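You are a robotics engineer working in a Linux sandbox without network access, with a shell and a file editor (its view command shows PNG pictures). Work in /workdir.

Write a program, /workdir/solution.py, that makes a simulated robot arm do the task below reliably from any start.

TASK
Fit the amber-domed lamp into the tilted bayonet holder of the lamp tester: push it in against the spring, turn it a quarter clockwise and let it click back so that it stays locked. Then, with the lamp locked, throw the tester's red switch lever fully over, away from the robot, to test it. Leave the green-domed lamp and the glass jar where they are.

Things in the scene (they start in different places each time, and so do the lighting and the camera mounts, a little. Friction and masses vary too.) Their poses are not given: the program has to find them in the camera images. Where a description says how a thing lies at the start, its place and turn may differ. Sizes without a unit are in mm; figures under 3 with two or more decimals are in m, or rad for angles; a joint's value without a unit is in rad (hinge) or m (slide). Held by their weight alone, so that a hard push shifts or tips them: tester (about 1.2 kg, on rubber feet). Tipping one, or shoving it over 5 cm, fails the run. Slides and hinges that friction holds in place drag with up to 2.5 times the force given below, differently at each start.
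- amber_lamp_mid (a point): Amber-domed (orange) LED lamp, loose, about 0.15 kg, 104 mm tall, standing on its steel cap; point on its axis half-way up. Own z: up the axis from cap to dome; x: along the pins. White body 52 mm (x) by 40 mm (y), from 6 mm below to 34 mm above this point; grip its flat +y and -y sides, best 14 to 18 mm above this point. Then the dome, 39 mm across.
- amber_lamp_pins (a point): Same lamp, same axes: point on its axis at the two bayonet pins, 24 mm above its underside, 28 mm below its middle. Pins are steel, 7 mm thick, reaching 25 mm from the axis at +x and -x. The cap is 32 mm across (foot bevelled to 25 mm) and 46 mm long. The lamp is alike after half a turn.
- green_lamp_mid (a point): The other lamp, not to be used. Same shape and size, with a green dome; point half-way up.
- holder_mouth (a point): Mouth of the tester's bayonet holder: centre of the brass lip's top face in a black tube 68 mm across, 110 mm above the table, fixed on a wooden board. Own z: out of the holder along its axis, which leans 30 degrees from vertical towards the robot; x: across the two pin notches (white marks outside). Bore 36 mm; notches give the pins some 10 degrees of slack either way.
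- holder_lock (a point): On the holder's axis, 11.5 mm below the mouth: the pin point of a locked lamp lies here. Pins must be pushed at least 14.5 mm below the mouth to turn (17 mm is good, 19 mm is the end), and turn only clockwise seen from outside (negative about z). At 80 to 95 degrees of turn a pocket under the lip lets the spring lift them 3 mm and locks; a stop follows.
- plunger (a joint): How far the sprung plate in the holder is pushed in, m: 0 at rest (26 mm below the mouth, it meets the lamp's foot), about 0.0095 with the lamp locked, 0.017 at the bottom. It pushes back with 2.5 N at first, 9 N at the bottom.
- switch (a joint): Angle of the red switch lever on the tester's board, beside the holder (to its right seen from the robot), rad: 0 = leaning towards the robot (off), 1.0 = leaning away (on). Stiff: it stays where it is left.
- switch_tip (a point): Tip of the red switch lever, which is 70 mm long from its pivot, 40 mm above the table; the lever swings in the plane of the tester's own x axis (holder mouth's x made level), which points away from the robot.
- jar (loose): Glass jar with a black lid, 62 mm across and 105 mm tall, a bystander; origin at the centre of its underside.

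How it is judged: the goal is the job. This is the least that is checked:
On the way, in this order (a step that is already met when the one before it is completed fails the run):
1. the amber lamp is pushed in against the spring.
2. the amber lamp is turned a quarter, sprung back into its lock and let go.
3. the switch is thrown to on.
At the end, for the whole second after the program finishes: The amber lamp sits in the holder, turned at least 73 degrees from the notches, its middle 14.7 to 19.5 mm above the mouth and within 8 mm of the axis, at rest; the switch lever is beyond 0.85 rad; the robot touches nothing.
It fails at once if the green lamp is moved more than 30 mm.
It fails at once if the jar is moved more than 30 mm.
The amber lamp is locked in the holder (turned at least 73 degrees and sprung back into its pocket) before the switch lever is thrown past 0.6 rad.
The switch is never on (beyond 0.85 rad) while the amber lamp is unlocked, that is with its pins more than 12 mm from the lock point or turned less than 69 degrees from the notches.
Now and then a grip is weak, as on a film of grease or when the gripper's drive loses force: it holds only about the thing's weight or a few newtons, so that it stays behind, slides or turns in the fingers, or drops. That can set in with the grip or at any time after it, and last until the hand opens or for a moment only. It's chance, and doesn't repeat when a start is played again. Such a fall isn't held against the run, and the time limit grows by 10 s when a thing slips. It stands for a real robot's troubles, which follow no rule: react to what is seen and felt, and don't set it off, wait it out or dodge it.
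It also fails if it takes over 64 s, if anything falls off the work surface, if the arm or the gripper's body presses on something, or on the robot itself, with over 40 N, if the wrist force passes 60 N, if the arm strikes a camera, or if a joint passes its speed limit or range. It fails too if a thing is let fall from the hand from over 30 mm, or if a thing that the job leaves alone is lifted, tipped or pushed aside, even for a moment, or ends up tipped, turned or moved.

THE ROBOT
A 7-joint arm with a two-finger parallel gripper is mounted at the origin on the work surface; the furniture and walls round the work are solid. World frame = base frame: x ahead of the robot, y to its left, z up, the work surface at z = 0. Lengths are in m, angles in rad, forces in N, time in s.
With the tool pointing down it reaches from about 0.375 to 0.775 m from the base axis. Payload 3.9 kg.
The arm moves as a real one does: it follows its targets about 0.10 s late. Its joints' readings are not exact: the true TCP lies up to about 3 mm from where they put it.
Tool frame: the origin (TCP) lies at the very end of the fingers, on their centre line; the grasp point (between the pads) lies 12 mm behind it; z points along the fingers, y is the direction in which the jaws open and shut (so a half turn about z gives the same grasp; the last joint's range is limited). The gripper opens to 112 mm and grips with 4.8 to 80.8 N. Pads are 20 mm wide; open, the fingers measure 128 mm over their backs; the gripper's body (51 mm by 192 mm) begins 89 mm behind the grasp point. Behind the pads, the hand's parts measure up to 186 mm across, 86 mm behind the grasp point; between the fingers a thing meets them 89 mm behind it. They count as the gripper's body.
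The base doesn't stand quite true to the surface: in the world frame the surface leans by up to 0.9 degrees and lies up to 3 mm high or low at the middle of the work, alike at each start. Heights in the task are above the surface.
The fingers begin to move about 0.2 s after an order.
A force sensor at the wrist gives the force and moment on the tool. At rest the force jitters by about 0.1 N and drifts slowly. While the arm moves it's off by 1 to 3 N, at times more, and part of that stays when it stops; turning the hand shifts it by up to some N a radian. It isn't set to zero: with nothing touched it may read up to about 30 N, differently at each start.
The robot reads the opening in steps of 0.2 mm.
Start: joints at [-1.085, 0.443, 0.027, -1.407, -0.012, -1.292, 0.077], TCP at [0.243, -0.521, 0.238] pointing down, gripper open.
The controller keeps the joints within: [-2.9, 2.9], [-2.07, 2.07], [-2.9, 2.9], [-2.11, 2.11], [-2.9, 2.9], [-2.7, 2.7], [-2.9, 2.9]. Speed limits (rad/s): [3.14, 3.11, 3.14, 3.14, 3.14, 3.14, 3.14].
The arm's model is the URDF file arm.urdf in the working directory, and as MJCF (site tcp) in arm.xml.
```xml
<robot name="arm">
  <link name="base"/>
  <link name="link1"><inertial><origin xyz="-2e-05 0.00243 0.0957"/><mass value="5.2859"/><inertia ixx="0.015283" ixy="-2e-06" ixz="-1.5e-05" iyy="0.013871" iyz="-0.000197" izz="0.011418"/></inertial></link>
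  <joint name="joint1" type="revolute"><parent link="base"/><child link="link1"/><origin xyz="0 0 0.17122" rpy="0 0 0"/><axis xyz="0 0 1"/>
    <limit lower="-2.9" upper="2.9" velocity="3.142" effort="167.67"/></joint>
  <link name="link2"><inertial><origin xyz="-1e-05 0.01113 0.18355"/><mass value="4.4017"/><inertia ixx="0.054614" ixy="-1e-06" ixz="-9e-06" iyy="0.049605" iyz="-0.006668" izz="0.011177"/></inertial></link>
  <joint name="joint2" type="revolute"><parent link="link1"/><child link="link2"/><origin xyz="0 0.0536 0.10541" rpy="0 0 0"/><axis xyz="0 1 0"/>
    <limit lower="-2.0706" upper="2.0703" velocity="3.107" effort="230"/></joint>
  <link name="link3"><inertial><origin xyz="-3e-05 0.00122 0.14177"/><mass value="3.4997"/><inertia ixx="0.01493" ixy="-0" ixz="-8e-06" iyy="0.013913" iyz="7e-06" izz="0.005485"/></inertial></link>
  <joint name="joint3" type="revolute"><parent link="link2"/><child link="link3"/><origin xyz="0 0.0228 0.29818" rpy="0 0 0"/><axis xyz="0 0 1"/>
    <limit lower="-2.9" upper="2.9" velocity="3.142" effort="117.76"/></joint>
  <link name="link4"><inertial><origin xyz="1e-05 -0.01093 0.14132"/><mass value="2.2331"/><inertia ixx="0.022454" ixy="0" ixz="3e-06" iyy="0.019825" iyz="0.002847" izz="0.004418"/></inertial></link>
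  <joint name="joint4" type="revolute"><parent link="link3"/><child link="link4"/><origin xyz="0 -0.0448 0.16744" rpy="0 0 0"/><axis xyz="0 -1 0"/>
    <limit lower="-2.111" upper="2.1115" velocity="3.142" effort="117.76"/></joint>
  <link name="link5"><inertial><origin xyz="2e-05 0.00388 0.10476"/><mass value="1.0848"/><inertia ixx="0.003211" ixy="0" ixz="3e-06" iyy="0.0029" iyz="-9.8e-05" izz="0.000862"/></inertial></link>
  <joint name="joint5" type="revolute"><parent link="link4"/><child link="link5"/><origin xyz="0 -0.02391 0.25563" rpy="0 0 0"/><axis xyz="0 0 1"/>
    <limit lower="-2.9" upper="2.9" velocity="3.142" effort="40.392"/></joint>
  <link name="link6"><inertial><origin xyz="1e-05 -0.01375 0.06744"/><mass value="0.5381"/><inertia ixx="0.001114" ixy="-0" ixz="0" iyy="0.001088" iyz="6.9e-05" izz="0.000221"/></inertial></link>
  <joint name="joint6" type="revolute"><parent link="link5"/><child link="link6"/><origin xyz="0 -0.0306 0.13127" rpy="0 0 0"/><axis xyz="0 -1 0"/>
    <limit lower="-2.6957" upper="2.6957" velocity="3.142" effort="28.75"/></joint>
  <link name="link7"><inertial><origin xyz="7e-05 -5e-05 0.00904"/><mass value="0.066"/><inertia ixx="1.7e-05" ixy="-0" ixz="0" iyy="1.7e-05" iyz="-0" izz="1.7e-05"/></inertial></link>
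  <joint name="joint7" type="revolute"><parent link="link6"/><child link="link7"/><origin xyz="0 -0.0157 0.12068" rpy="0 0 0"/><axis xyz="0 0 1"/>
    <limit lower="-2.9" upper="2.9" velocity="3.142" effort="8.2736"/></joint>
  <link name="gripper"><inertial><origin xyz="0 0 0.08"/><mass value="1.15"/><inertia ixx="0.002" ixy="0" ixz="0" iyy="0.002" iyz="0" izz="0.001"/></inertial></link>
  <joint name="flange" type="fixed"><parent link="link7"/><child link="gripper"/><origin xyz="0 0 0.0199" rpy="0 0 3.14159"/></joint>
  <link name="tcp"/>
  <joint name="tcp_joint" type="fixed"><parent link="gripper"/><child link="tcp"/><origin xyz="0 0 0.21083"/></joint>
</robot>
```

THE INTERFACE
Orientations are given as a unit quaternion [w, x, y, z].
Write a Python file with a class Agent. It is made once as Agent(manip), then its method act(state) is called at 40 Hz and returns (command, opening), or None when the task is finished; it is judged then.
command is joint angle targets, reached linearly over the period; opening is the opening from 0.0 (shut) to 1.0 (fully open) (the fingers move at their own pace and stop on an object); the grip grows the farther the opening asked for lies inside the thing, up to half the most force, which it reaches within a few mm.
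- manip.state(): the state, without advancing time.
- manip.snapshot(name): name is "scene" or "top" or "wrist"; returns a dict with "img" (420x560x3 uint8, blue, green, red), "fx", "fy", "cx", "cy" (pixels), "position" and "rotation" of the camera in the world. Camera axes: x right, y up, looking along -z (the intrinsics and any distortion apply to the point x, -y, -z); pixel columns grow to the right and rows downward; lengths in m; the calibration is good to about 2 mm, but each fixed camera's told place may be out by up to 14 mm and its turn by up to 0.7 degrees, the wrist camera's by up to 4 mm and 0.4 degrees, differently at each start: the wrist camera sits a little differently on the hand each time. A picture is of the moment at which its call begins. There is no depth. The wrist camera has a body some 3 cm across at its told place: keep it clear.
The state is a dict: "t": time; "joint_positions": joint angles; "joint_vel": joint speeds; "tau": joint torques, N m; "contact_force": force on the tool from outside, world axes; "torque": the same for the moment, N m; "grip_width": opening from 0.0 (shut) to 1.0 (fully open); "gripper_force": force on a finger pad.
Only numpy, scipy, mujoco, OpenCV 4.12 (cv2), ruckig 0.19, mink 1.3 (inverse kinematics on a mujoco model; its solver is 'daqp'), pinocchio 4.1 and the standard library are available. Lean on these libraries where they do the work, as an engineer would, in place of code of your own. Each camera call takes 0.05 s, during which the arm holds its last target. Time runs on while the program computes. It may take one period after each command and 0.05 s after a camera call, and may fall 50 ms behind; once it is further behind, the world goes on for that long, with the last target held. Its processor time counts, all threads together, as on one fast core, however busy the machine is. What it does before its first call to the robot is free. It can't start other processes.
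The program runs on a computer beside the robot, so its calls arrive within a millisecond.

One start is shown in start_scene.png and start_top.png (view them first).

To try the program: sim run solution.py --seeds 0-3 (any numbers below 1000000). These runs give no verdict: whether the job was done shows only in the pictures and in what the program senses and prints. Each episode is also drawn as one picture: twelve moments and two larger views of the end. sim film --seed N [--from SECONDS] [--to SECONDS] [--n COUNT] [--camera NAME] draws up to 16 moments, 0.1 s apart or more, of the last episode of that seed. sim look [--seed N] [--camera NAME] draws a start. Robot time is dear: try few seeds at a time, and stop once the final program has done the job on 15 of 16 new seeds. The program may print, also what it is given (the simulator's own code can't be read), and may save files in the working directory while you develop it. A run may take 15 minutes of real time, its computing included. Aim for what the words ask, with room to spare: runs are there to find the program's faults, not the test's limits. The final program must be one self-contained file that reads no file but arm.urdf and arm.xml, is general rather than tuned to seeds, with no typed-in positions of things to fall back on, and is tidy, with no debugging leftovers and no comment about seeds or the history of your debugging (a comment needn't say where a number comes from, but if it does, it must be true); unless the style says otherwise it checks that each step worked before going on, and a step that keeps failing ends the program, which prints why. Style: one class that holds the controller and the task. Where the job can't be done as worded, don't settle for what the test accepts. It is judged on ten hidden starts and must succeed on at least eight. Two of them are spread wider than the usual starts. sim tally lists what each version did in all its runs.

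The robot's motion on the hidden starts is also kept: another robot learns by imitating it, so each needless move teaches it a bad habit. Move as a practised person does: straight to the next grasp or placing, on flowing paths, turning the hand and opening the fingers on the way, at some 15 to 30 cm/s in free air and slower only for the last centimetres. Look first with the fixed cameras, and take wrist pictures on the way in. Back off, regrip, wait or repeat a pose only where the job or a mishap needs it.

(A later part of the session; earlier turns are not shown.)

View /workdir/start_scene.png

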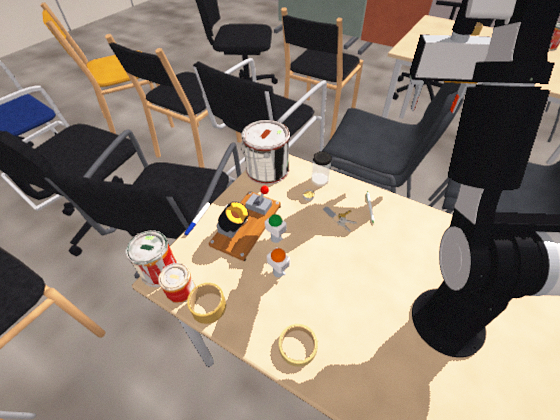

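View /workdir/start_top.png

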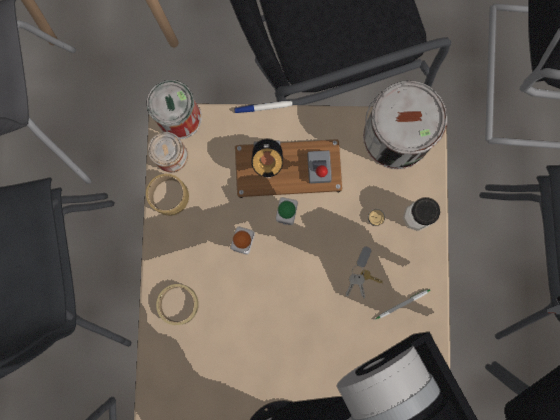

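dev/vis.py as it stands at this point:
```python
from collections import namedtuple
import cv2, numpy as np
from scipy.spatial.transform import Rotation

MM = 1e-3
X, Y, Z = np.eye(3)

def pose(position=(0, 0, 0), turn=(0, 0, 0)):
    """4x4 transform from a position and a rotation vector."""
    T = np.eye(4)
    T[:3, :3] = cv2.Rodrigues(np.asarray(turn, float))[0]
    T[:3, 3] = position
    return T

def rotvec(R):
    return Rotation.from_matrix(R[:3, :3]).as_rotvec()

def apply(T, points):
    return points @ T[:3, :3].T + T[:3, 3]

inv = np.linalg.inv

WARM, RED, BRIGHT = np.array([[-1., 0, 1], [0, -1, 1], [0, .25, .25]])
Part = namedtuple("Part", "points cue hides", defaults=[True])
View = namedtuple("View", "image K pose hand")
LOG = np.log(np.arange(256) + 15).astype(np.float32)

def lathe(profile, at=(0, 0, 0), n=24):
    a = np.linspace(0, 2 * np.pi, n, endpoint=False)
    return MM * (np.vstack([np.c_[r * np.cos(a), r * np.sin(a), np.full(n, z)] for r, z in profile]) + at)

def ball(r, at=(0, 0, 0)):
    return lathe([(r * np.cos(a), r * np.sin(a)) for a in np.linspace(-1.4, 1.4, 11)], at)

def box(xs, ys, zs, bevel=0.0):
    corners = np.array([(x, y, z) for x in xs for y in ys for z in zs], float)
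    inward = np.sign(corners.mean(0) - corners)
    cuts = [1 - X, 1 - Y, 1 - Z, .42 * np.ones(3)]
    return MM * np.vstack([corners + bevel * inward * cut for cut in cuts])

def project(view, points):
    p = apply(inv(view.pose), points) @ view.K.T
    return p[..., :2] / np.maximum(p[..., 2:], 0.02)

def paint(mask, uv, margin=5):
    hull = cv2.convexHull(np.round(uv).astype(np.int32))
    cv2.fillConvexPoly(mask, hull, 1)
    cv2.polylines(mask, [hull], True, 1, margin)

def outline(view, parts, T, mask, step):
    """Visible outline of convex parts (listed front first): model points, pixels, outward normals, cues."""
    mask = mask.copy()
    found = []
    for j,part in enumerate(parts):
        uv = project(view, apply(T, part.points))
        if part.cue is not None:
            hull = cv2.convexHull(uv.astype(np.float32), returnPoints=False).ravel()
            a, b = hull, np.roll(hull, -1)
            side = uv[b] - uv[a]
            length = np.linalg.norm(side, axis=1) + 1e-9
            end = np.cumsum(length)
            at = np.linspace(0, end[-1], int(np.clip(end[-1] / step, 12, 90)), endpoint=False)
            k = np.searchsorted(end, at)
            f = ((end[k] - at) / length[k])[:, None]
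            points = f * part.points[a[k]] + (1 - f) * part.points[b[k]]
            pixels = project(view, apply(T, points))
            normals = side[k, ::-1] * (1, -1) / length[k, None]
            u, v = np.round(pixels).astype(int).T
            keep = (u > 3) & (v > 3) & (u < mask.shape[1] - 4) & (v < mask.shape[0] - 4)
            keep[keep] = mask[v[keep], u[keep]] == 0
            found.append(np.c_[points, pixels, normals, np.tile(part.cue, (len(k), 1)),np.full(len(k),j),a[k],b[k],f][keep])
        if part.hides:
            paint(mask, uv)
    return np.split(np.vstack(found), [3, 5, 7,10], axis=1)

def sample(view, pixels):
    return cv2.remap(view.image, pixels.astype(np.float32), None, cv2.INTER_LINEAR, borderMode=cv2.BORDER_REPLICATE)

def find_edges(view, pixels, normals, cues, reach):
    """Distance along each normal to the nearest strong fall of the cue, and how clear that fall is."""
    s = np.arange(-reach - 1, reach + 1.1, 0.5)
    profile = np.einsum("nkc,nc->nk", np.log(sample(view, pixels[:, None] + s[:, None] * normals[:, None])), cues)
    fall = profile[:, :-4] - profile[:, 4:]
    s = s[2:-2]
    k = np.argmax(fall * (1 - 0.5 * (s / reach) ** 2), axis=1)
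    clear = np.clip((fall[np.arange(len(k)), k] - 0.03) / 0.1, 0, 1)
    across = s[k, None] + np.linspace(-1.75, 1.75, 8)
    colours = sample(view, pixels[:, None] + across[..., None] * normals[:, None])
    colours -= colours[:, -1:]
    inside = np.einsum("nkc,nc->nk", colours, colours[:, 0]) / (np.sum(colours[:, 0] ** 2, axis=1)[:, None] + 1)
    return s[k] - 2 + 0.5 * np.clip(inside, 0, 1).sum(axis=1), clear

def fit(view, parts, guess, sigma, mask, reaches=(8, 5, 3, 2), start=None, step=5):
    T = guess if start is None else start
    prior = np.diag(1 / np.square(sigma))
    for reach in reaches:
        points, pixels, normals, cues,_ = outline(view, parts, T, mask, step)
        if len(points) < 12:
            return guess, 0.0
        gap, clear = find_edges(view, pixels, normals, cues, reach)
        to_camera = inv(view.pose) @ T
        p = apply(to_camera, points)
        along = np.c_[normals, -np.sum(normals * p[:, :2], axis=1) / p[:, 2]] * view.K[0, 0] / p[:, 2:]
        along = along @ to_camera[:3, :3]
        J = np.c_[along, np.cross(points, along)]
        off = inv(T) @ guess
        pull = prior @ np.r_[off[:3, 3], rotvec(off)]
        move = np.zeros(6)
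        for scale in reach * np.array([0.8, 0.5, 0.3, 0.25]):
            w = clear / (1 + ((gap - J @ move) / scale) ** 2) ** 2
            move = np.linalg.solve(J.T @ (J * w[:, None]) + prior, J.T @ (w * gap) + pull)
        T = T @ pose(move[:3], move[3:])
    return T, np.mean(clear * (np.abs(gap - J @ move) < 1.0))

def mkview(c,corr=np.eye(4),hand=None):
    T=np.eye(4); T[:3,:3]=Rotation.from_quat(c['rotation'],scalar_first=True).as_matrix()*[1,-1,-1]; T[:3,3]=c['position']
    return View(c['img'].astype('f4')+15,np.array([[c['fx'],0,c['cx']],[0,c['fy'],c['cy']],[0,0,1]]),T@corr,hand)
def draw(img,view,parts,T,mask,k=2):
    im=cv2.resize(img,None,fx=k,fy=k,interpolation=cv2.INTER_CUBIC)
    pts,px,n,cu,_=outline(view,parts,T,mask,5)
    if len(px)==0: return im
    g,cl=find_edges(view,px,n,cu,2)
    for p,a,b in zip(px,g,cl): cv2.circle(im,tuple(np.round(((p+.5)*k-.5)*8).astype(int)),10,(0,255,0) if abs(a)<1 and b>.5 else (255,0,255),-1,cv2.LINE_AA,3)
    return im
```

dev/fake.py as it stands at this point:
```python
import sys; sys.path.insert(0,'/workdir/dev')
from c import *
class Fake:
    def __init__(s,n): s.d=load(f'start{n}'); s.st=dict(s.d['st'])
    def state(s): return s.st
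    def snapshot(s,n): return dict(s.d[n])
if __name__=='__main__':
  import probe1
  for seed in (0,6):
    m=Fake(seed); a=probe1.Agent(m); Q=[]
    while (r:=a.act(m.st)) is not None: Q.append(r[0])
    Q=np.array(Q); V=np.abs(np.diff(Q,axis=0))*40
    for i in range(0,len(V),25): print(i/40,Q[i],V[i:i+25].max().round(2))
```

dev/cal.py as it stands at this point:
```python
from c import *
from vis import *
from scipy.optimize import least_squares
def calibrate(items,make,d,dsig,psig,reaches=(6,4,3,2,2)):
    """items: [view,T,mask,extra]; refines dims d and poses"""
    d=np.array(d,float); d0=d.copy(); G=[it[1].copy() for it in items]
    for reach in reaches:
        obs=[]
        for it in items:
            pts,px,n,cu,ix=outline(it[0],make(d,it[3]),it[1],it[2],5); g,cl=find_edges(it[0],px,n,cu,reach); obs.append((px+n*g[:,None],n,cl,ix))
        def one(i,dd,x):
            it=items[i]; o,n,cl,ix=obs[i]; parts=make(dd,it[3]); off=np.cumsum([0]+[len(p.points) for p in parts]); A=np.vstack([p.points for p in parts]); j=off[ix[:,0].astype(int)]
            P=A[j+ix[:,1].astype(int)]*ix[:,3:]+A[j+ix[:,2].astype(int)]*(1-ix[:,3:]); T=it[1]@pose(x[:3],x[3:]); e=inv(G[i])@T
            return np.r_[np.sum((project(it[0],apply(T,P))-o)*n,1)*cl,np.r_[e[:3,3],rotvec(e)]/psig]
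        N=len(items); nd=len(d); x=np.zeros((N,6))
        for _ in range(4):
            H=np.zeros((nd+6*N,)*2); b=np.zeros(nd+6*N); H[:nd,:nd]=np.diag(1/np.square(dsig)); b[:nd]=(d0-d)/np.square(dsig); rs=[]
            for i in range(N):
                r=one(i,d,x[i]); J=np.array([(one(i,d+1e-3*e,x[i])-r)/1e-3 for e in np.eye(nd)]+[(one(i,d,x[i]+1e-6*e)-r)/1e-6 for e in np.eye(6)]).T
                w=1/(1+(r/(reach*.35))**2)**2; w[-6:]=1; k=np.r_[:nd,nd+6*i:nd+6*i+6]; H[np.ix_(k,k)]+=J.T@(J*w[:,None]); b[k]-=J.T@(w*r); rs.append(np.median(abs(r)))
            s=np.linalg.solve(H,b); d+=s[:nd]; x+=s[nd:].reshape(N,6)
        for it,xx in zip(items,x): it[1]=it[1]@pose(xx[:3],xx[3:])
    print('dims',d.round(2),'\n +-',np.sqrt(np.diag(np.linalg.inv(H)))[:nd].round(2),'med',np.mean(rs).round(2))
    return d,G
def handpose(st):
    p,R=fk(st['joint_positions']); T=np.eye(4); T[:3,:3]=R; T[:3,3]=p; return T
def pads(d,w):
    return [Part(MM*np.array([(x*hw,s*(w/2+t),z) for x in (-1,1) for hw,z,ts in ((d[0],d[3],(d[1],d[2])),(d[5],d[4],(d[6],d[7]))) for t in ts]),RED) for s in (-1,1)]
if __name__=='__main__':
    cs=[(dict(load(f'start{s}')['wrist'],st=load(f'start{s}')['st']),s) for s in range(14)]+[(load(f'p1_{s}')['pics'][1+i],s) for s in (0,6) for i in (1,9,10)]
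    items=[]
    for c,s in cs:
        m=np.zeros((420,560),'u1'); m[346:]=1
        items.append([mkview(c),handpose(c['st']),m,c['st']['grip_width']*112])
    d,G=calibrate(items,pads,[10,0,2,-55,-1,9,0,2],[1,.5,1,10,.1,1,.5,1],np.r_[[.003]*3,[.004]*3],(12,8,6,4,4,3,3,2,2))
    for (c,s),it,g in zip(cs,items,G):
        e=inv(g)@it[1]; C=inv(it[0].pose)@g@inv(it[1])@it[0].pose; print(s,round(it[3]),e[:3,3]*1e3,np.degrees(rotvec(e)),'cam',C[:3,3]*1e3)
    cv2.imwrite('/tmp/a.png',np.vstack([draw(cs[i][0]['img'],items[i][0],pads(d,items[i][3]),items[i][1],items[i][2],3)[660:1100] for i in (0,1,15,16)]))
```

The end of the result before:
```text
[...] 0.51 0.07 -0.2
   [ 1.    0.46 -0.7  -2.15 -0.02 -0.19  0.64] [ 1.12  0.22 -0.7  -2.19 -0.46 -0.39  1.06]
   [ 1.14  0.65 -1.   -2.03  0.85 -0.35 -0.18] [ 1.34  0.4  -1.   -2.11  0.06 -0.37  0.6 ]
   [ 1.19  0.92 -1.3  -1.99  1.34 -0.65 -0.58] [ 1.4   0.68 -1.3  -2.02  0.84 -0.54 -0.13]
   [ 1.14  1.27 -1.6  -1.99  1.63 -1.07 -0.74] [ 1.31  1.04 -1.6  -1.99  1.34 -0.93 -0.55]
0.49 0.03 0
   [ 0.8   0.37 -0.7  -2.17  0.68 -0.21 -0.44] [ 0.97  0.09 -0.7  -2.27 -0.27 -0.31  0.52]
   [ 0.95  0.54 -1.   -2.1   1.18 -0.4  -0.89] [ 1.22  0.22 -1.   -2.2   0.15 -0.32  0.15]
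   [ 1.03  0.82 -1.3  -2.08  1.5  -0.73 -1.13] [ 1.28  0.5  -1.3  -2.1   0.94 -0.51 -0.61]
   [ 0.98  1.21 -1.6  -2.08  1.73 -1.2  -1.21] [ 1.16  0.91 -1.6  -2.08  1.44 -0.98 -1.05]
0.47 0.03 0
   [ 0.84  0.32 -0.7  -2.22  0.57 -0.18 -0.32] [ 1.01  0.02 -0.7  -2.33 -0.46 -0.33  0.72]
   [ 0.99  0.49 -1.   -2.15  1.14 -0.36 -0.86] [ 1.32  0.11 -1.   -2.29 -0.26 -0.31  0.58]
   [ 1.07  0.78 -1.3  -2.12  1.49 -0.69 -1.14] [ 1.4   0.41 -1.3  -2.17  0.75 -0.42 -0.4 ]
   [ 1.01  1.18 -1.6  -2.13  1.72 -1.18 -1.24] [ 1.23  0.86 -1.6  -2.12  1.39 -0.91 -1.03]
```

```bash
cd /workdir; cat > solution.py <<'E'
"""Fit the amber lamp into the tester's bayonet holder, lock it and throw the switch."""
from collections import namedtuple

import cv2
import mink
import mujoco
import numpy as np
import ruckig
from numpy.linalg import inv, norm
from scipy.spatial.transform import Rotation

cv2.setNumThreads(1)

MM = 1e-3
DEG = np.pi / 180
PERIOD = 0.025
X, Y, Z = np.eye(3)


# ---------------------------------------------------------------- geometry

def pose(position=(0, 0, 0), turn=(0, 0, 0)):
    """4x4 transform from a position and a rotation vector."""
    T = np.eye(4)
    T[:3, :3] = cv2.Rodrigues(np.asarray(turn, float))[0]
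    T[:3, 3] = position
    return T


def rotvec(T):
    return Rotation.from_matrix(T[:3, :3]).as_rotvec()


def apply(T, points):
    return points @ T[:3, :3].T + T[:3, 3]


def heading(T):
    return np.arctan2(T[1, 0], T[0, 0])


def lathe(profile, at=(0, 0, 0), sides=24):
    """Vertices of a solid turned about z, from (radius, z) pairs in mm."""
    a = np.linspace(0, 2 * np.pi, sides, endpoint=False)
    return MM * (np.vstack([np.c_[r * np.cos(a), r * np.sin(a), np.full(sides, z)] for r, z in profile]) + at)


def box(xs, ys, zs, rounding=0.0):
    """Vertices of a box with rounded edges, from its limits in mm."""
    corners = np.array([(x, y, z) for x in xs for y in ys for z in zs], float)
    inward = rounding * np.sign(corners.mean(axis=0) - corners)
    return MM * np.vstack([corners + inward * cut for cut in (1 - X, 1 - Y, 1 - Z, 0.42)])


# ---------------------------------------------------------------- shapes of the things

# A cue weighs the logarithms of blue, green and red; colour ratios are hardly changed by shadows.
WARM, RED, YELLOW, BRIGHT = np.array([[-1, 0, 1], [0, -1, 1], [-1, 1, 0], [0, 0.25, 0.25]])

# A convex part: its cue is higher inside its outline than outside; a solid part hides those listed after it.
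Part = namedtuple("Part", "points cue solid", defaults=[True])
View = namedtuple("View", "image K pose hand hidden")
Leg = namedtuple("Leg", "start profile shift turn arm swing")

# Lamp frame: origin at its middle, z towards the dome, x along the pins.
MIDDLE_HEIGHT, PINS_BELOW_MIDDLE, BODY_WIDTH = 52 * MM, 28 * MM, 40 * MM
DOME_RADIUS, DOME_CENTRE = 19.5 * MM, 37 * MM * Z
LAMP = [Part(lathe([(19.43 * np.cos(a), 34.9 + 19.5 * np.sin(a)) for a in np.linspace(0, 1.45, 8)]), WARM),
        Part(box((-26.08, 26.08), (-19.9, 19.9), (-6.1, 33.2), 5.3), -WARM),
        Part(lathe([(15.4, -6), (15.4, -48), (12.5, -52)]), -WARM)]

# Tester frame: origin on the table under the holder's mouth, x away from the robot, z up.
MOUTH = pose(110 * MM * Z, -30 * DEG * Y)
LIP_RADIUS = 31.15 * MM
TESTER = [Part(apply(MOUTH, lathe([(LIP_RADIUS / MM, 0)], sides=36)), BRIGHT),
          Part(apply(MOUTH, lathe([(33.7, -0.75), (33.7, -68.8)], sides=36)), -BRIGHT),
          *[Part(lathe([(5, 0)], (x, y, 19.7), 12), -WARM, False) for x in (-45.2, 56.8) for y in (-155, 65)],
          Part(box((-54.3, 65.9), (-165.1, 75.1), (2.6, 16.2), 2), WARM)]

# The switch lever: its angle runs from 0 (off) to 1 (on) and it stands upright half-way.
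PIVOT, LEVER, KNOB_RADIUS = MM * np.array([2.0, -115, 40]), 70 * MM, 13 * MM
KNOB = [Part(lathe([(13 * np.cos(a), 13 * np.sin(a)) for a in np.linspace(-1.4, 1.4, 11)], LEVER / MM * Z), RED)]

# The hand, in the tool frame.
FULL_OPENING = 112 * MM
PADS = [Part(MM * np.array([(x, side * y, z)
                            for half, ys, z in ((10.42, (56.83, 57.8), -55.86), (9.73, (56.19, 58.3), -1.02))
                            for x in (-half, half) for y in ys]), RED) for side in (-1, 1)]
HAND_ROW = 344  # the hand's body fills the wrist picture below this row
FLIP = pose(turn=np.pi * X)
GRIP = pose(4 * MM * Z) @ FLIP  # the tool in the lamp's frame


def lever_frame(angle):
    return pose(PIVOT, (angle - 0.5) * Y)


def knob_centre(angle):
    return apply(lever_frame(angle), LEVER * Z)


# ---------------------------------------------------------------- vision

def project(view, points):
    p = apply(inv(view.pose), points) @ view.K.T
    return p[..., :2] / np.maximum(p[..., 2:], 0.02)


def at_height(view, pixel, z):
    """The point at height z that a pixel shows."""
    ray = view.pose[:3, :3] @ inv(view.K) @ [*pixel, 1]
    return view.pose[:3, 3] + ray * (z - view.pose[2, 3]) / ray[2]


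def paint(mask, pixels):
    hull = cv2.convexHull(np.round(pixels).astype(np.int32))
    cv2.fillConvexPoly(mask, hull, 1)
    cv2.polylines(mask, [hull], True, 1, 3)


def behind(view, parts, T):
    """The view with everything that the given thing covers marked as hidden."""
    hidden = view.hidden.copy()
    for part in parts:
        paint(hidden, project(view, apply(T, part.points)))
    return view._replace(hidden=hidden)


def blobs(view, colour, radius, z, count, near, within):
    """Centres of the most marked round patches of a colour at height z, no farther than `within` from `near`."""
    scale = view.K[0, 0] / norm(view.pose[:3, 3] - [*near[:2], z])
    shrink = min(1.0, 5 / (radius * scale))
    small = np.log(cv2.resize(view.image, None, fx=shrink, fy=shrink, interpolation=cv2.INTER_AREA))
    level = colour(small @ RED, small @ YELLOW).astype(np.float32)
    size = radius * scale * shrink
    score = cv2.GaussianBlur(level, (0, 0), 0.55 * size) - cv2.GaussianBlur(level, (0, 0), 1.1 * size)
    rows, columns = np.nonzero((score == cv2.dilate(score, np.ones((5, 5)))) & (score > 0.015))
    found = []
    for i in np.argsort(-score[rows, columns]):
        pixel = (np.array([columns[i], rows[i]]) + 0.5) / shrink - 0.5
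        point = at_height(view, pixel, z)
        if norm((point - near)[:2]) < within and not view.hidden[int(pixel[1]), int(pixel[0])]:
            found.append(point)
        if len(found) == count:
            break
    return found


def outline(view, parts, T):
    """Samples of the visible outline of a thing: model points, pixels, outward normals and cues."""
    hidden = view.hidden.copy()
    found = []
    for part in parts:
        corners = project(view, apply(T, part.points))
        a = cv2.convexHull(corners.astype(np.float32), returnPoints=False).ravel()
        b = np.roll(a, -1)
        side = corners[b] - corners[a]
        length = norm(side, axis=1) + 1e-9
        end = np.cumsum(length)
        along = np.linspace(0, end[-1], int(np.clip(end[-1] / 3, 12, 120)), endpoint=False)
        k = np.searchsorted(end, along)
        share = ((end[k] - along) / length[k])[:, None]
        points = share * part.points[a[k]] + (1 - share) * part.points[b[k]]
        pixels = project(view, apply(T, points))
        normals = side[k, ::-1] * (1, -1) / length[k, None]
        u, v = np.round(pixels).astype(int).T
        seen = (u > 3) & (v > 3) & (u < hidden.shape[1] - 4) & (v < hidden.shape[0] - 4)
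        seen[seen] = hidden[v[seen], u[seen]] == 0
        found.append(np.hstack([points, pixels, normals, np.tile(part.cue, (len(k), 1))])[seen])
        if part.solid:
            paint(hidden, corners)
    return np.split(np.vstack(found), [3, 5, 7], axis=1)


def find_edges(view, pixels, normals, cues, reach):
    """How far along each normal the cue falls most steeply, in pixels, and how clear that fall is (0 to 1)."""
    def colours(steps):
        at = pixels[:, None] + steps[..., None] * normals[:, None]
        return cv2.remap(view.image, at.astype(np.float32), None, cv2.INTER_LINEAR, borderMode=cv2.BORDER_REPLICATE)

    steps = np.arange(-reach - 1, reach + 1.1, 0.5)
    profile = np.einsum("nkc,nc->nk", np.log(colours(steps)), cues)
    fall, steps = profile[:, :-4] - profile[:, 4:], steps[2:-2]
    k = np.argmax(fall * (1 - 0.5 * (steps / reach) ** 2), axis=1)
    clear = np.clip((fall[np.arange(len(k)), k] - 0.03) / 0.1, 0, 1)
    # The share of the inner colour across the edge places it to a fraction of a pixel.
    across = colours(steps[k, None] + np.linspace(-1.75, 1.75, 8))
    across -= across[:, -1:].copy()
    inner = np.einsum("nkc,nc->nk", across, across[:, 0]) / (np.sum(across[:, :1] ** 2, axis=2) + 1)
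    return steps[k] - 2 + 0.5 * np.clip(inner, 0, 1).sum(axis=1), clear


def fit(view, parts, guess, doubt, reaches=(8, 5, 3, 2)):
    """Pose whose outline best meets the picture's edges, and the share of the outline that does.

    `doubt` is the spread of the guess along (mm) and about (degrees) the thing's own axes.
    """
    T = guess
    prior = np.diag(np.multiply(doubt, [MM] * 3 + [DEG] * 3) ** -2.0)
    for reach in reaches:
        points, pixels, normals, cues = outline(view, parts, T)
        if len(points) < 12:
            return guess, 0.0
        gap, clear = find_edges(view, pixels, normals, cues, reach)
        in_camera = inv(view.pose) @ T
        p = apply(in_camera, points)
        slope = np.c_[normals, -np.sum(normals * p[:, :2], axis=1) / p[:, 2]] * view.K[0, 0] / p[:, 2:]
        slope = slope @ in_camera[:3, :3]
        J = np.c_[slope, np.cross(points, slope)]
        to_guess = inv(T) @ guess
        pull = prior @ np.r_[to_guess[:3, 3], rotvec(to_guess)]
        move = np.zeros(6)
        for tolerance in reach * np.array([1.0, 0.6, 0.4, 0.3]):
            weight = clear / (1 + ((gap - J @ move) / tolerance) ** 2) ** 2
            move = np.linalg.solve(J.T @ (J * weight[:, None]) + prior, J.T @ (weight * gap) + pull)
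        T = T @ pose(move[:3], move[3:])
    return T, np.mean(clear * (np.abs(gap - J @ move) < 1.0))


def best_fit(view, parts, guesses, doubt, reaches=(5, 3, 2), keep=2):
    """Try each guess briefly, then fit the most promising ones in full."""
    tried = sorted(((fit(view, parts, T, doubt, reaches[:1]), i) for i, T in enumerate(guesses)),
                   key=lambda result: -result[0][1])
    return max((fit(view, parts, T, doubt, reaches) for (T, _), _ in tried[:keep]),
               key=lambda result: result[1], default=(None, 0.0))


def find_standing_lamp(view, near, within, doubt):
    height = MIDDLE_HEIGHT + DOME_CENTRE[2]
    domes = blobs(view, np.minimum, DOME_RADIUS, height, 1, near, within)
    guesses = [pose(dome - DOME_CENTRE, turn * Z) for dome in domes for turn in np.arange(0, 180, 20) * DEG]
    return best_fit(view, LAMP, guesses, doubt)


def find_tester(view, near, within, doubt):
    """Pair each red knob with each brass lip that lies at the right distance from it."""
    span = knob_centre(0) - MOUTH[:3, 3]
    knobs = blobs(view, lambda red, yellow: red - np.abs(yellow), KNOB_RADIUS, knob_centre(0)[2], 5, near, within)
    lips = blobs(view, lambda red, yellow: yellow - np.abs(red), LIP_RADIUS, MOUTH[2, 3], 10, near, within)
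    guesses = []
    for knob in knobs:
        for lip in lips:
            seen = knob - lip
            turn = np.angle(complex(*seen[:2]) / complex(*span[:2]))
            if abs(norm(seen) - norm(span)) < 15 * MM and abs(turn) < 70 * DEG:
                guesses.append(pose(lip * (1, 1, 0), turn * Z))
    return best_fit(view, TESTER, guesses, doubt, (10, 5, 3, 2))


# ---------------------------------------------------------------- the job

WORK_CENTRE, WORK_RADIUS = np.array([0.55, 0.0, 0.0]), 0.33
GOOD_FIT = 0.45
FAST, TURN_RATE = 0.3, 1.7
CLEAR_HEIGHT = 0.135  # above the lamps, the jar and the tester
JAWS_APART = 58 * MM
JAWS_SHUT = 28 * MM
# Depths of the pins below the holder's mouth.
STANDOFF, ENTRY, PUSHED, LOCKED = -50 * MM, -30 * MM, 17 * MM, 11.5 * MM
QUARTER = 88 * DEG


class Agent:
    """Runs the job as a generator that is resumed once per control period."""

    def __init__(self, manip):
        self.manip = manip
        model = mujoco.MjModel.from_xml_path("arm.xml")
        self.model, self.data = model, mujoco.MjData(model)
        self.arm = mink.Configuration(model)
        self.reach = mink.FrameTask("tcp", "site", position_cost=1.0, orientation_cost=0.3)
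        self.elbow = mink.PostureTask(model, cost=0.1 * np.eye(7)[2])
        self.limits = [mink.ConfigurationLimit(model, min_distance_from_limits=0.015),
                       mink.VelocityLimit(model, {f"joint{i + 1}": 1.25 for i in range(7)})]
        self.state = None
        self.clock = 0.0
        self.legs = []
        self.goal = self.swivel = None
        self.opening = FULL_OPENING
        self.mount = self.mount_error = None
        self.lamp = self.held = self.tester = None
        self.lever = 0.0
        self.job = self.run()

    def act(self, state):
        self.state = state
        try:
            next(self.job)
        except StopIteration:
            return None
        except RuntimeError as trouble:
            print(f"Giving up at {state['t']:.1f} s: {trouble}")
            return None
        self.clock += PERIOD
        self.legs = [leg for leg in self.legs if self.clock < leg.start + leg.profile.duration]
        self.solve(self.arm, *self.setpoint(), steps=2)
        return self.arm.q.copy(), self.opening / FULL_OPENING

    # ------------------------------------------------------------ motion

    def solve(self, arm, target, swivel, steps):
        self.reach.set_target(mink.SE3.from_matrix(target))
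        self.elbow.set_target(swivel * np.eye(7)[2])
        for _ in range(steps):
            velocity = mink.solve_ik(arm, [self.reach, self.elbow], PERIOD, "daqp", 1e-5, limits=self.limits)
            arm.integrate_inplace(velocity, PERIOD)

    def hand(self):
        """Where the joint readings put the tool."""
        self.data.qpos[:] = self.state["joint_positions"]
        mujoco.mj_kinematics(self.model, self.data)
        T = pose(self.data.site("tcp").xpos)
        T[:3, :3] = self.data.site("tcp").xmat.reshape(3, 3)
        return T

    def go(self, goal, speed=FAST, turn_rate=TURN_RATE, swivel=None, about=None):
        """Add a leg from the last goal to a new one. Legs that overlap in time add up to one flowing path."""
        turn = rotvec(goal @ self.goal.T * np.pad(np.ones((3, 3)), (0, 1)))
        arm = np.zeros(3) if about is None else self.goal[:3, 3] - about
        shift = goal[:3, 3] - self.goal[:3, 3] - (apply(pose(turn=turn), arm) - arm)
        swing = 0.0 if swivel is None else swivel - self.swivel
        limits = ruckig.InputParameter(1)
        limits.target_position = [1.0]
        span = np.array([norm(shift), norm(turn), abs(swing)]) + 1e-6
        limits.max_velocity = [min([speed, turn_rate, 0.8] / span)]
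        limits.max_acceleration = [min([1.0, 5.0, 2.0] / span)]
        limits.max_jerk = [min(*([6.0, 30.0, 10.0] / span), 4000)]
        profile = ruckig.Trajectory(1)
        ruckig.Ruckig(1).calculate(limits, profile)
        self.legs.append(Leg(self.clock, profile, shift, turn, arm, swing))
        self.goal, self.swivel = goal, self.swivel + swing

    def setpoint(self):
        """The goal less what remains of every leg under way."""
        T, swivel = self.goal.copy(), self.swivel
        for leg in reversed(self.legs):
            done = leg.profile.at_time(self.clock - leg.start)[0][0]
            T[:3, :3] = pose(turn=(done - 1) * leg.turn)[:3, :3] @ T[:3, :3]
            T[:3, 3] += (done - 1) * leg.shift
            T[:3, 3] += apply(pose(turn=done * leg.turn), leg.arm) - apply(pose(turn=leg.turn), leg.arm)
            swivel += (done - 1) * leg.swing
        return T, swivel

    def halt(self):
        """Drop the legs under way and stay where the hand is."""
        self.swivel = self.setpoint()[1]
        self.goal, self.legs = self.hand(), []

    def time_left(self):
        return max((leg.start + leg.profile.duration - self.clock for leg in self.legs), default=0.0)

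    def until(self, time_left=0.0):
        while self.time_left() > time_left:
            yield

    def wait(self, seconds):
        for _ in range(round(seconds / PERIOD)):
            yield

    def width(self):
        return self.state["grip_width"] * FULL_OPENING

    def choose_swivel(self):
        """The elbow must swing out for the hand to line up with the holder: the nearer the holder, the more."""
        distance = norm(self.tester[:2, 3])
        return np.interp(distance, (0.52, 0.58, 0.66), (-1.5, -1.1, -0.8))

    # ------------------------------------------------------------ looking

    def look(self, camera="wrist"):
        shot = self.manip.snapshot(camera)
        image = shot["img"].astype(np.float32) + 15
        K = np.array([[shot["fx"], 0, shot["cx"]], [0, shot["fy"], shot["cy"]], [0, 0, 1]])
        told = pose(shot["position"], Rotation.from_quat(shot["rotation"], scalar_first=True).as_rotvec()) @ FLIP
        view = View(image, K, told, None, np.zeros(image.shape[:2], np.uint8))
        if camera != "wrist":
            return view
        view.hidden[HAND_ROW:] = 1
        if self.mount is None:
            return view
        view = view._replace(pose=told @ self.mount_error, hand=told @ inv(self.mount))
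        gap = self.width() / 2 / MM
        for side in (-1, 1):
            for thickness, zs in ((8, (-40, 0)), (18, (-85, -38))):
                finger = box((-10.5, 10.5), (side * gap, side * (gap + thickness)), zs)
                paint(view.hidden, project(view, apply(view.hand, finger)))
        return view

    def calibrate_wrist_camera(self):
        """The open pads show how the camera really sits on the hand."""
        view, hand = self.look(), self.hand()
        seen, quality = fit(view, PADS, hand, (3, 3, 3, 0.2, 0.2, 0.2), (12, 8, 5, 3, 2))
        if quality < GOOD_FIT:
            raise RuntimeError("the wrist camera does not show the finger pads")
        self.mount = inv(hand) @ view.pose
        self.mount_error = inv(view.pose) @ hand @ inv(seen) @ view.pose

    def survey(self):
        view = self.look("top")
        on_table = (10, 10, 0.1, 0.1, 0.1, 15)
        self.lamp, lamp_quality = find_standing_lamp(view, WORK_CENTRE, WORK_RADIUS, on_table)
        self.tester, tester_quality = find_tester(view, WORK_CENTRE, WORK_RADIUS, on_table)
        if min(lamp_quality, tester_quality) < GOOD_FIT:
            raise RuntimeError("the top camera does not show both the amber lamp and the tester")

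    def see_tester(self, view, doubt=(5, 5, 4, 0.5, 0.5, 1.5), reaches=(12, 8, 5, 3, 2)):
        seen, quality = fit(view, TESTER, self.tester, doubt, reaches)
        if quality > GOOD_FIT:
            self.tester = seen
        return quality > GOOD_FIT

    def see_held(self, view):
        seen, quality = fit(view, LAMP, view.hand @ self.held, (2, 1, 2, 0.2, 0.5, 0.3))
        self.held = inv(view.hand) @ seen
        return quality > GOOD_FIT

    def see_lever(self, view, angle):
        frame, quality = fit(view, KNOB, self.tester @ lever_frame(angle), (0.1, 1, 0.1, 0.1, 10, 0.1), (12, 6, 3, 2))
        knob = apply(inv(self.tester) @ frame, LEVER * Z) - PIVOT
        self.lever = 0.5 + np.arctan2(knob[0], knob[2])
        return quality > GOOD_FIT

    # ------------------------------------------------------------ the steps

    def grasp_pose(self):
        """Of the two like grasps, the one that needs less turning on the way to the holder."""
        if self.lamp[:3, 0] @ self.tester[:3, 0] < 0:
            self.lamp = self.lamp @ pose(turn=np.pi * Z)
        return self.lamp @ GRIP

    def in_holder(self, depth, turn=0.0):
        """Tool pose that puts the held lamp's pins at a depth in the holder, turned clockwise."""
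        return self.tester @ MOUTH @ pose((PINS_BELOW_MIDDLE - depth) * Z, -turn * Z) @ inv(self.held)

    def pick(self):
        above = pose((CLEAR_HEIGHT + 0.02 - MIDDLE_HEIGHT) * Z)
        self.opening = JAWS_APART
        self.go(above @ self.grasp_pose(), swivel=self.choose_swivel())
        yield from self.until(0.3)
        seen, quality = find_standing_lamp(self.look(), self.lamp[:3, 3], 0.05, (10, 10, 3, 0.3, 0.3, 15))
        if quality < GOOD_FIT:
            return False
        self.tester = pose((seen - self.lamp)[:3, 3] * (1, 1, 0)) @ self.tester
        self.lamp = seen if seen[:3, 0] @ self.lamp[:3, 0] > 0 else seen @ pose(turn=np.pi * Z)
        self.go(above @ self.lamp @ GRIP)
        yield from self.wait(0.05)
        self.go(self.lamp @ GRIP, speed=0.16)
        while self.hand()[2, 3] > CLEAR_HEIGHT:
            yield
        seen, quality = fit(self.look(), LAMP, self.lamp, (3, 3, 2, 0.2, 0.2, 4))
        if quality > GOOD_FIT:
            self.lamp = seen
            self.go(self.lamp @ GRIP)
        return (yield from self.close())

    def close(self):
        yield from self.until(0.1)
        self.opening = JAWS_SHUT
        for _ in range(40):
            yield
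            if self.state["gripper_force"] > 25:
                break
        self.held = inv(self.hand()) @ self.lamp
        return abs(self.width() - BODY_WIDTH) < 3 * MM

    def carry(self):
        self.go(pose(CLEAR_HEIGHT * Z) @ self.goal)
        yield from self.wait(0.25)
        self.see_held(self.look())
        yield from self.until(0.33)
        self.go(self.in_holder(STANDOFF), swivel=self.choose_swivel())
        yield from self.until(0.3)
        view = self.look()
        self.see_held(view)
        self.see_tester(behind(view, LAMP, view.hand @ self.held))
        self.go(self.in_holder(STANDOFF))
        yield from self.until(0.15)
        self.go(self.in_holder(ENTRY), speed=0.08)
        yield from self.until(0.2)
        view = self.look()
        self.see_held(view)
        self.see_tester(behind(view, LAMP, view.hand @ self.held), (2, 2, 2, 0.5, 0.5, 1), (5, 3, 2))
        self.go(self.in_holder(ENTRY))
        return True

    def push_in(self):
        rest = self.state["contact_force"]
        self.go(self.in_holder(PUSHED), speed=0.04)
        while self.time_left() > 0:
            if norm(self.state["contact_force"] - rest) > 18:
                self.halt()
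                return False
            yield
        yield from self.wait(0.1)
        self.see_held(self.look())
        return True

    def twist(self):
        rest = self.state["contact_force"]
        self.go(self.in_holder(PUSHED, QUARTER), about=apply(self.tester, MOUTH[:3, 3]))
        while self.time_left() > 0:
            if norm(self.state["contact_force"] - rest) > 12:
                self.halt()
                return False
            yield
        self.go(self.in_holder(LOCKED + 0.5 * MM, QUARTER), speed=0.04)
        yield from self.until(0.1)
        self.opening = JAWS_APART
        while self.width() < BODY_WIDTH + 8 * MM:
            yield
        view = self.look()
        self.lamp, quality = fit(view, LAMP, view.hand @ self.held, (2, 2, 2, 1, 1, 5))
        self.see_tester(behind(view, LAMP, self.lamp), (3, 3, 3, 0.5, 0.5, 1), (5, 3, 2))
        self.see_lever(view, 0.0)
        return True

    def at_lever(self, angle, gap=0.0):
        """Tool pose with the near finger's pad `gap` behind the knob and the knob between the jaws."""
        tilt = np.interp(angle, (0, 1), (-15 * DEG, 0))
        tool = pose(knob_centre(angle), tilt * Y) @ pose(turn=-np.pi / 2 * Z) @ FLIP
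        return self.tester @ tool @ pose((0, KNOB_RADIUS + gap - JAWS_APART / 2, 9 * MM))

    def throw_switch(self):
        ready = self.at_lever(self.lever, 8 * MM)
        sideways = self.tester[:3, 1] * (self.tester[:3, 1] @ (ready - self.goal)[:3, 3])
        self.go(pose(sideways + 0.012 * Z) @ self.goal, speed=0.2)
        yield from self.wait(0.3)
        self.go(pose(0.04 * Z) @ ready)
        yield from self.until(0.35)
        self.go(ready, speed=0.15)
        yield from self.until(0.15)
        rest = self.state["contact_force"]
        self.go(self.at_lever(0.97), speed=0.08)
        while self.time_left() > 0:
            if norm(self.state["contact_force"] - rest) > 12:
                self.halt()
            yield
        yield from self.wait(0.1)
        self.see_lever(self.look(), 1.0)
        self.go(self.at_lever(1.0, 8 * MM))
        yield from self.wait(0.1)
        self.go(pose(0.06 * Z) @ self.goal)
        yield from self.until()

    def run(self):
        self.arm.update(self.state["joint_positions"])
        self.goal, self.swivel = self.hand(), self.state["joint_positions"][2]
        self.calibrate_wrist_camera()
        self.survey()
        for step in (self.pick, self.carry, self.push_in, self.twist):
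            if not (yield from step()):
                raise RuntimeError(step.__name__)
        yield from self.throw_switch()
E
cat > dev/mk.py <<'E'
# builds dev/rec.py: solution.py plus a recorder (and an optional patch file)
import sys
s=open('/workdir/solution.py').read()
s+='''
import pickle, time, sys
_fit=fit; _FITS=[]
def fit(view,parts,guess,doubt,reaches=(8,5,3,2)):
    r=_fit(view,parts,guess,doubt,reaches)
    if len(reaches)>1: _FITS.append((len(_A.pics)-1,[k for k in ('LAMP','TESTER','KNOB','PADS') if globals()[k] is parts or globals()[k][-1] is parts[0]][0],guess,r[0],r[1]))
    return r
_Base=Agent
class _M:
    def __init__(s,m,a): s.m=m; s.a=a
    def state(s): return s.m.state()
    def snapshot(s,n):
        c=s.m.snapshot(n); s.a.pics.append(dict(c,name=n,st=s.a.state,where=s.a.where())); return c
class Agent(_Base):
    def __init__(s,m):
        global _A; _A=s
        s.pics=[]; s.log=[]; s.views=[]; super().__init__(_M(m,s))
    def where(s):
        f=sys._getframe(); o=[]
        while f:
            if f.f_code.co_flags&0x20: o.append(f.f_code.co_name)
            f=f.f_back
        return '/'.join(o[::-1][1:])
    def look(s,camera='wrist'):
        v=super().look(camera); s.views.append(v._replace(image=None)._asdict()); return v
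    def act(s,st):
        t=time.process_time(); r=super().act(st); g=s.job; o=[]
        while g is not None and g.gi_frame: o.append(g.gi_code.co_name); g=g.gi_yieldfrom
        s.log.append(dict(st=st,cmd=r,where='/'.join(o[1:]),cpu=time.process_time()-t,tester=s.tester,held=s.held,lamp=s.lamp,lever=s.lever,sp=s.setpoint()[0]))
        if r is None:
            s.manip.snapshot('top'); s.views.append(None); s.manip.snapshot('scene'); s.views.append(None)
            key=int([c for c in s.pics if c['name']=='top'][0]['position'][0]*1e7); print('KEY',key)
            pickle.dump(dict(pics=s.pics,log=s.log,fits=_FITS,views=s.views),open(f'/workdir/data/k_{key}.pkl','wb'))
        return r
'''
if len(sys.argv)>1: s+=open(sys.argv[1]).read()
open('/workdir/dev/rec.py','w').write(s)
E
cat > dev/go.py <<'E'
import sys,subprocess,re,os
subprocess.run(['python','/workdir/dev/mk.py']+sys.argv[2:])
o=subprocess.run(['sim','run','dev/rec.py','--seeds',sys.argv[1]],capture_output=True,text=True,cwd='/workdir'); t=o.stdout+o.stderr
for blk in re.split(r'(?m)^(?=seed \d+:)',t):
    m=re.match(r'seed (\d+):',blk); k=re.search(r'KEY (\d+)',blk)
    if m and k: os.replace(f'/workdir/data/k_{k[1]}.pkl',f'/workdir/data/r{m[1]}.pkl')
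print(re.sub(r"(?m)^\s+KEY.*\n|^  printed:\n|\(forces smoothed.*limit\)",'',t))
E
cat > dev/t_top.py <<'E'
import sys,time,os; os.chdir('/workdir'); sys.path[:0]=['/workdir','/workdir/dev']
from fake import *
import solution as S
ims=[]
for s in range(14):
    m=Fake(s); a=S.Agent(m); a.state=m.st; t=time.process_time(); a.calibrate_wrist_camera(); t1=time.process_time()
    v=a.look('top'); d=(10,10,.1,.1,.1,15); L,ql=S.find_standing_lamp(v,S.WORK_CENTRE,S.WORK_RADIUS,d); t2=time.process_time(); T,qt=S.find_tester(v,S.WORK_CENTRE,S.WORK_RADIUS,d); t3=time.process_time()
    print(s,L[:2,3],round(np.degrees(S.heading(L)),1),round(ql,2),T[:2,3],round(np.degrees(S.heading(T)),1),round(qt,2),np.array([t1-t,t2-t1,t3-t2]).round(3))
    im=cv2.resize(m.d['top']['img'],None,fx=2.5,fy=2.5,interpolation=cv2.INTER_CUBIC)
    for P,TT in ((S.LAMP,L),(S.TESTER,T)):
        for p in S.outline(v,P,TT)[1]: cv2.circle(im,tuple(((p+.5)*2.5).astype(int)),1,(255,0,0),-1)
    ims.append(im[270:720,400:920])
cv2.imwrite('/tmp/a.png',np.vstack([np.hstack(ims[i*4+2:i*4+6]) for i in range(3)]))
E
python dev/t_top.py
```

View /tmp/a.png

```text
0 [0.4778 0.129 ] 7.2 0.87 [0.5743 0.0884] -11.6 0.93 [0.007 0.016 0.022]
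1 [0.4285 0.2236] -6.7 0.86 [0.5904 0.1336] 10.4 0.97 [0.006 0.014 0.014]
2 [0.4457 0.2346] 73.7 0.92 [0.602  0.1005] -9.5 0.96 [0.006 0.014 0.021]
3 [0.5139 0.0864] 61.6 0.81 [0.6232 0.0726] 2.1 0.97 [0.006 0.015 0.015]
4 [0.4839 0.0447] 151.3 0.84 [0.5983 0.093 ] -10.0 0.92 [0.007 0.014 0.022]
5 [0.4641 0.0032] 64.3 0.74 [0.5893 0.0419] -5.3 0.96 [0.006 0.014 0.015]
6 [ 0.5216 -0.058 ] 34.2 0.85 [0.6263 0.0435] -2.4 0.91 [0.006 0.014 0.023]
7 [0.5534 0.1545] 28.7 0.86 [0.5718 0.0033] -5.8 0.97 [0.005 0.013 0.02 ]
8 [ 0.4292 -0.0621] 155.7 0.88 [0.6145 0.0551] 6.5 0.97 [0.005 0.013 0.022]
9 [0.5307 0.0849] 45.2 0.92 [0.6472 0.1001] 6.2 0.97 [0.005 0.013 0.013]
10 [0.5204 0.1152] 7.1 0.86 [0.6154 0.0296] -8.2 0.98 [0.005 0.013 0.013]
11 [ 0.4223 -0.0408] 99.8 0.9 [0.584  0.0261] -10.6 0.95 [0.005 0.013 0.02 ]
12 [0.3862 0.1844] 68.3 0.91 [0.5135 0.0778] -7.7 0.98 [0.005 0.013 0.014]
13 [0.4018 0.1806] 43.2 0.95 [0.6382 0.1126] -5.6 0.97 [0.006 0.014 0.02 ]
```

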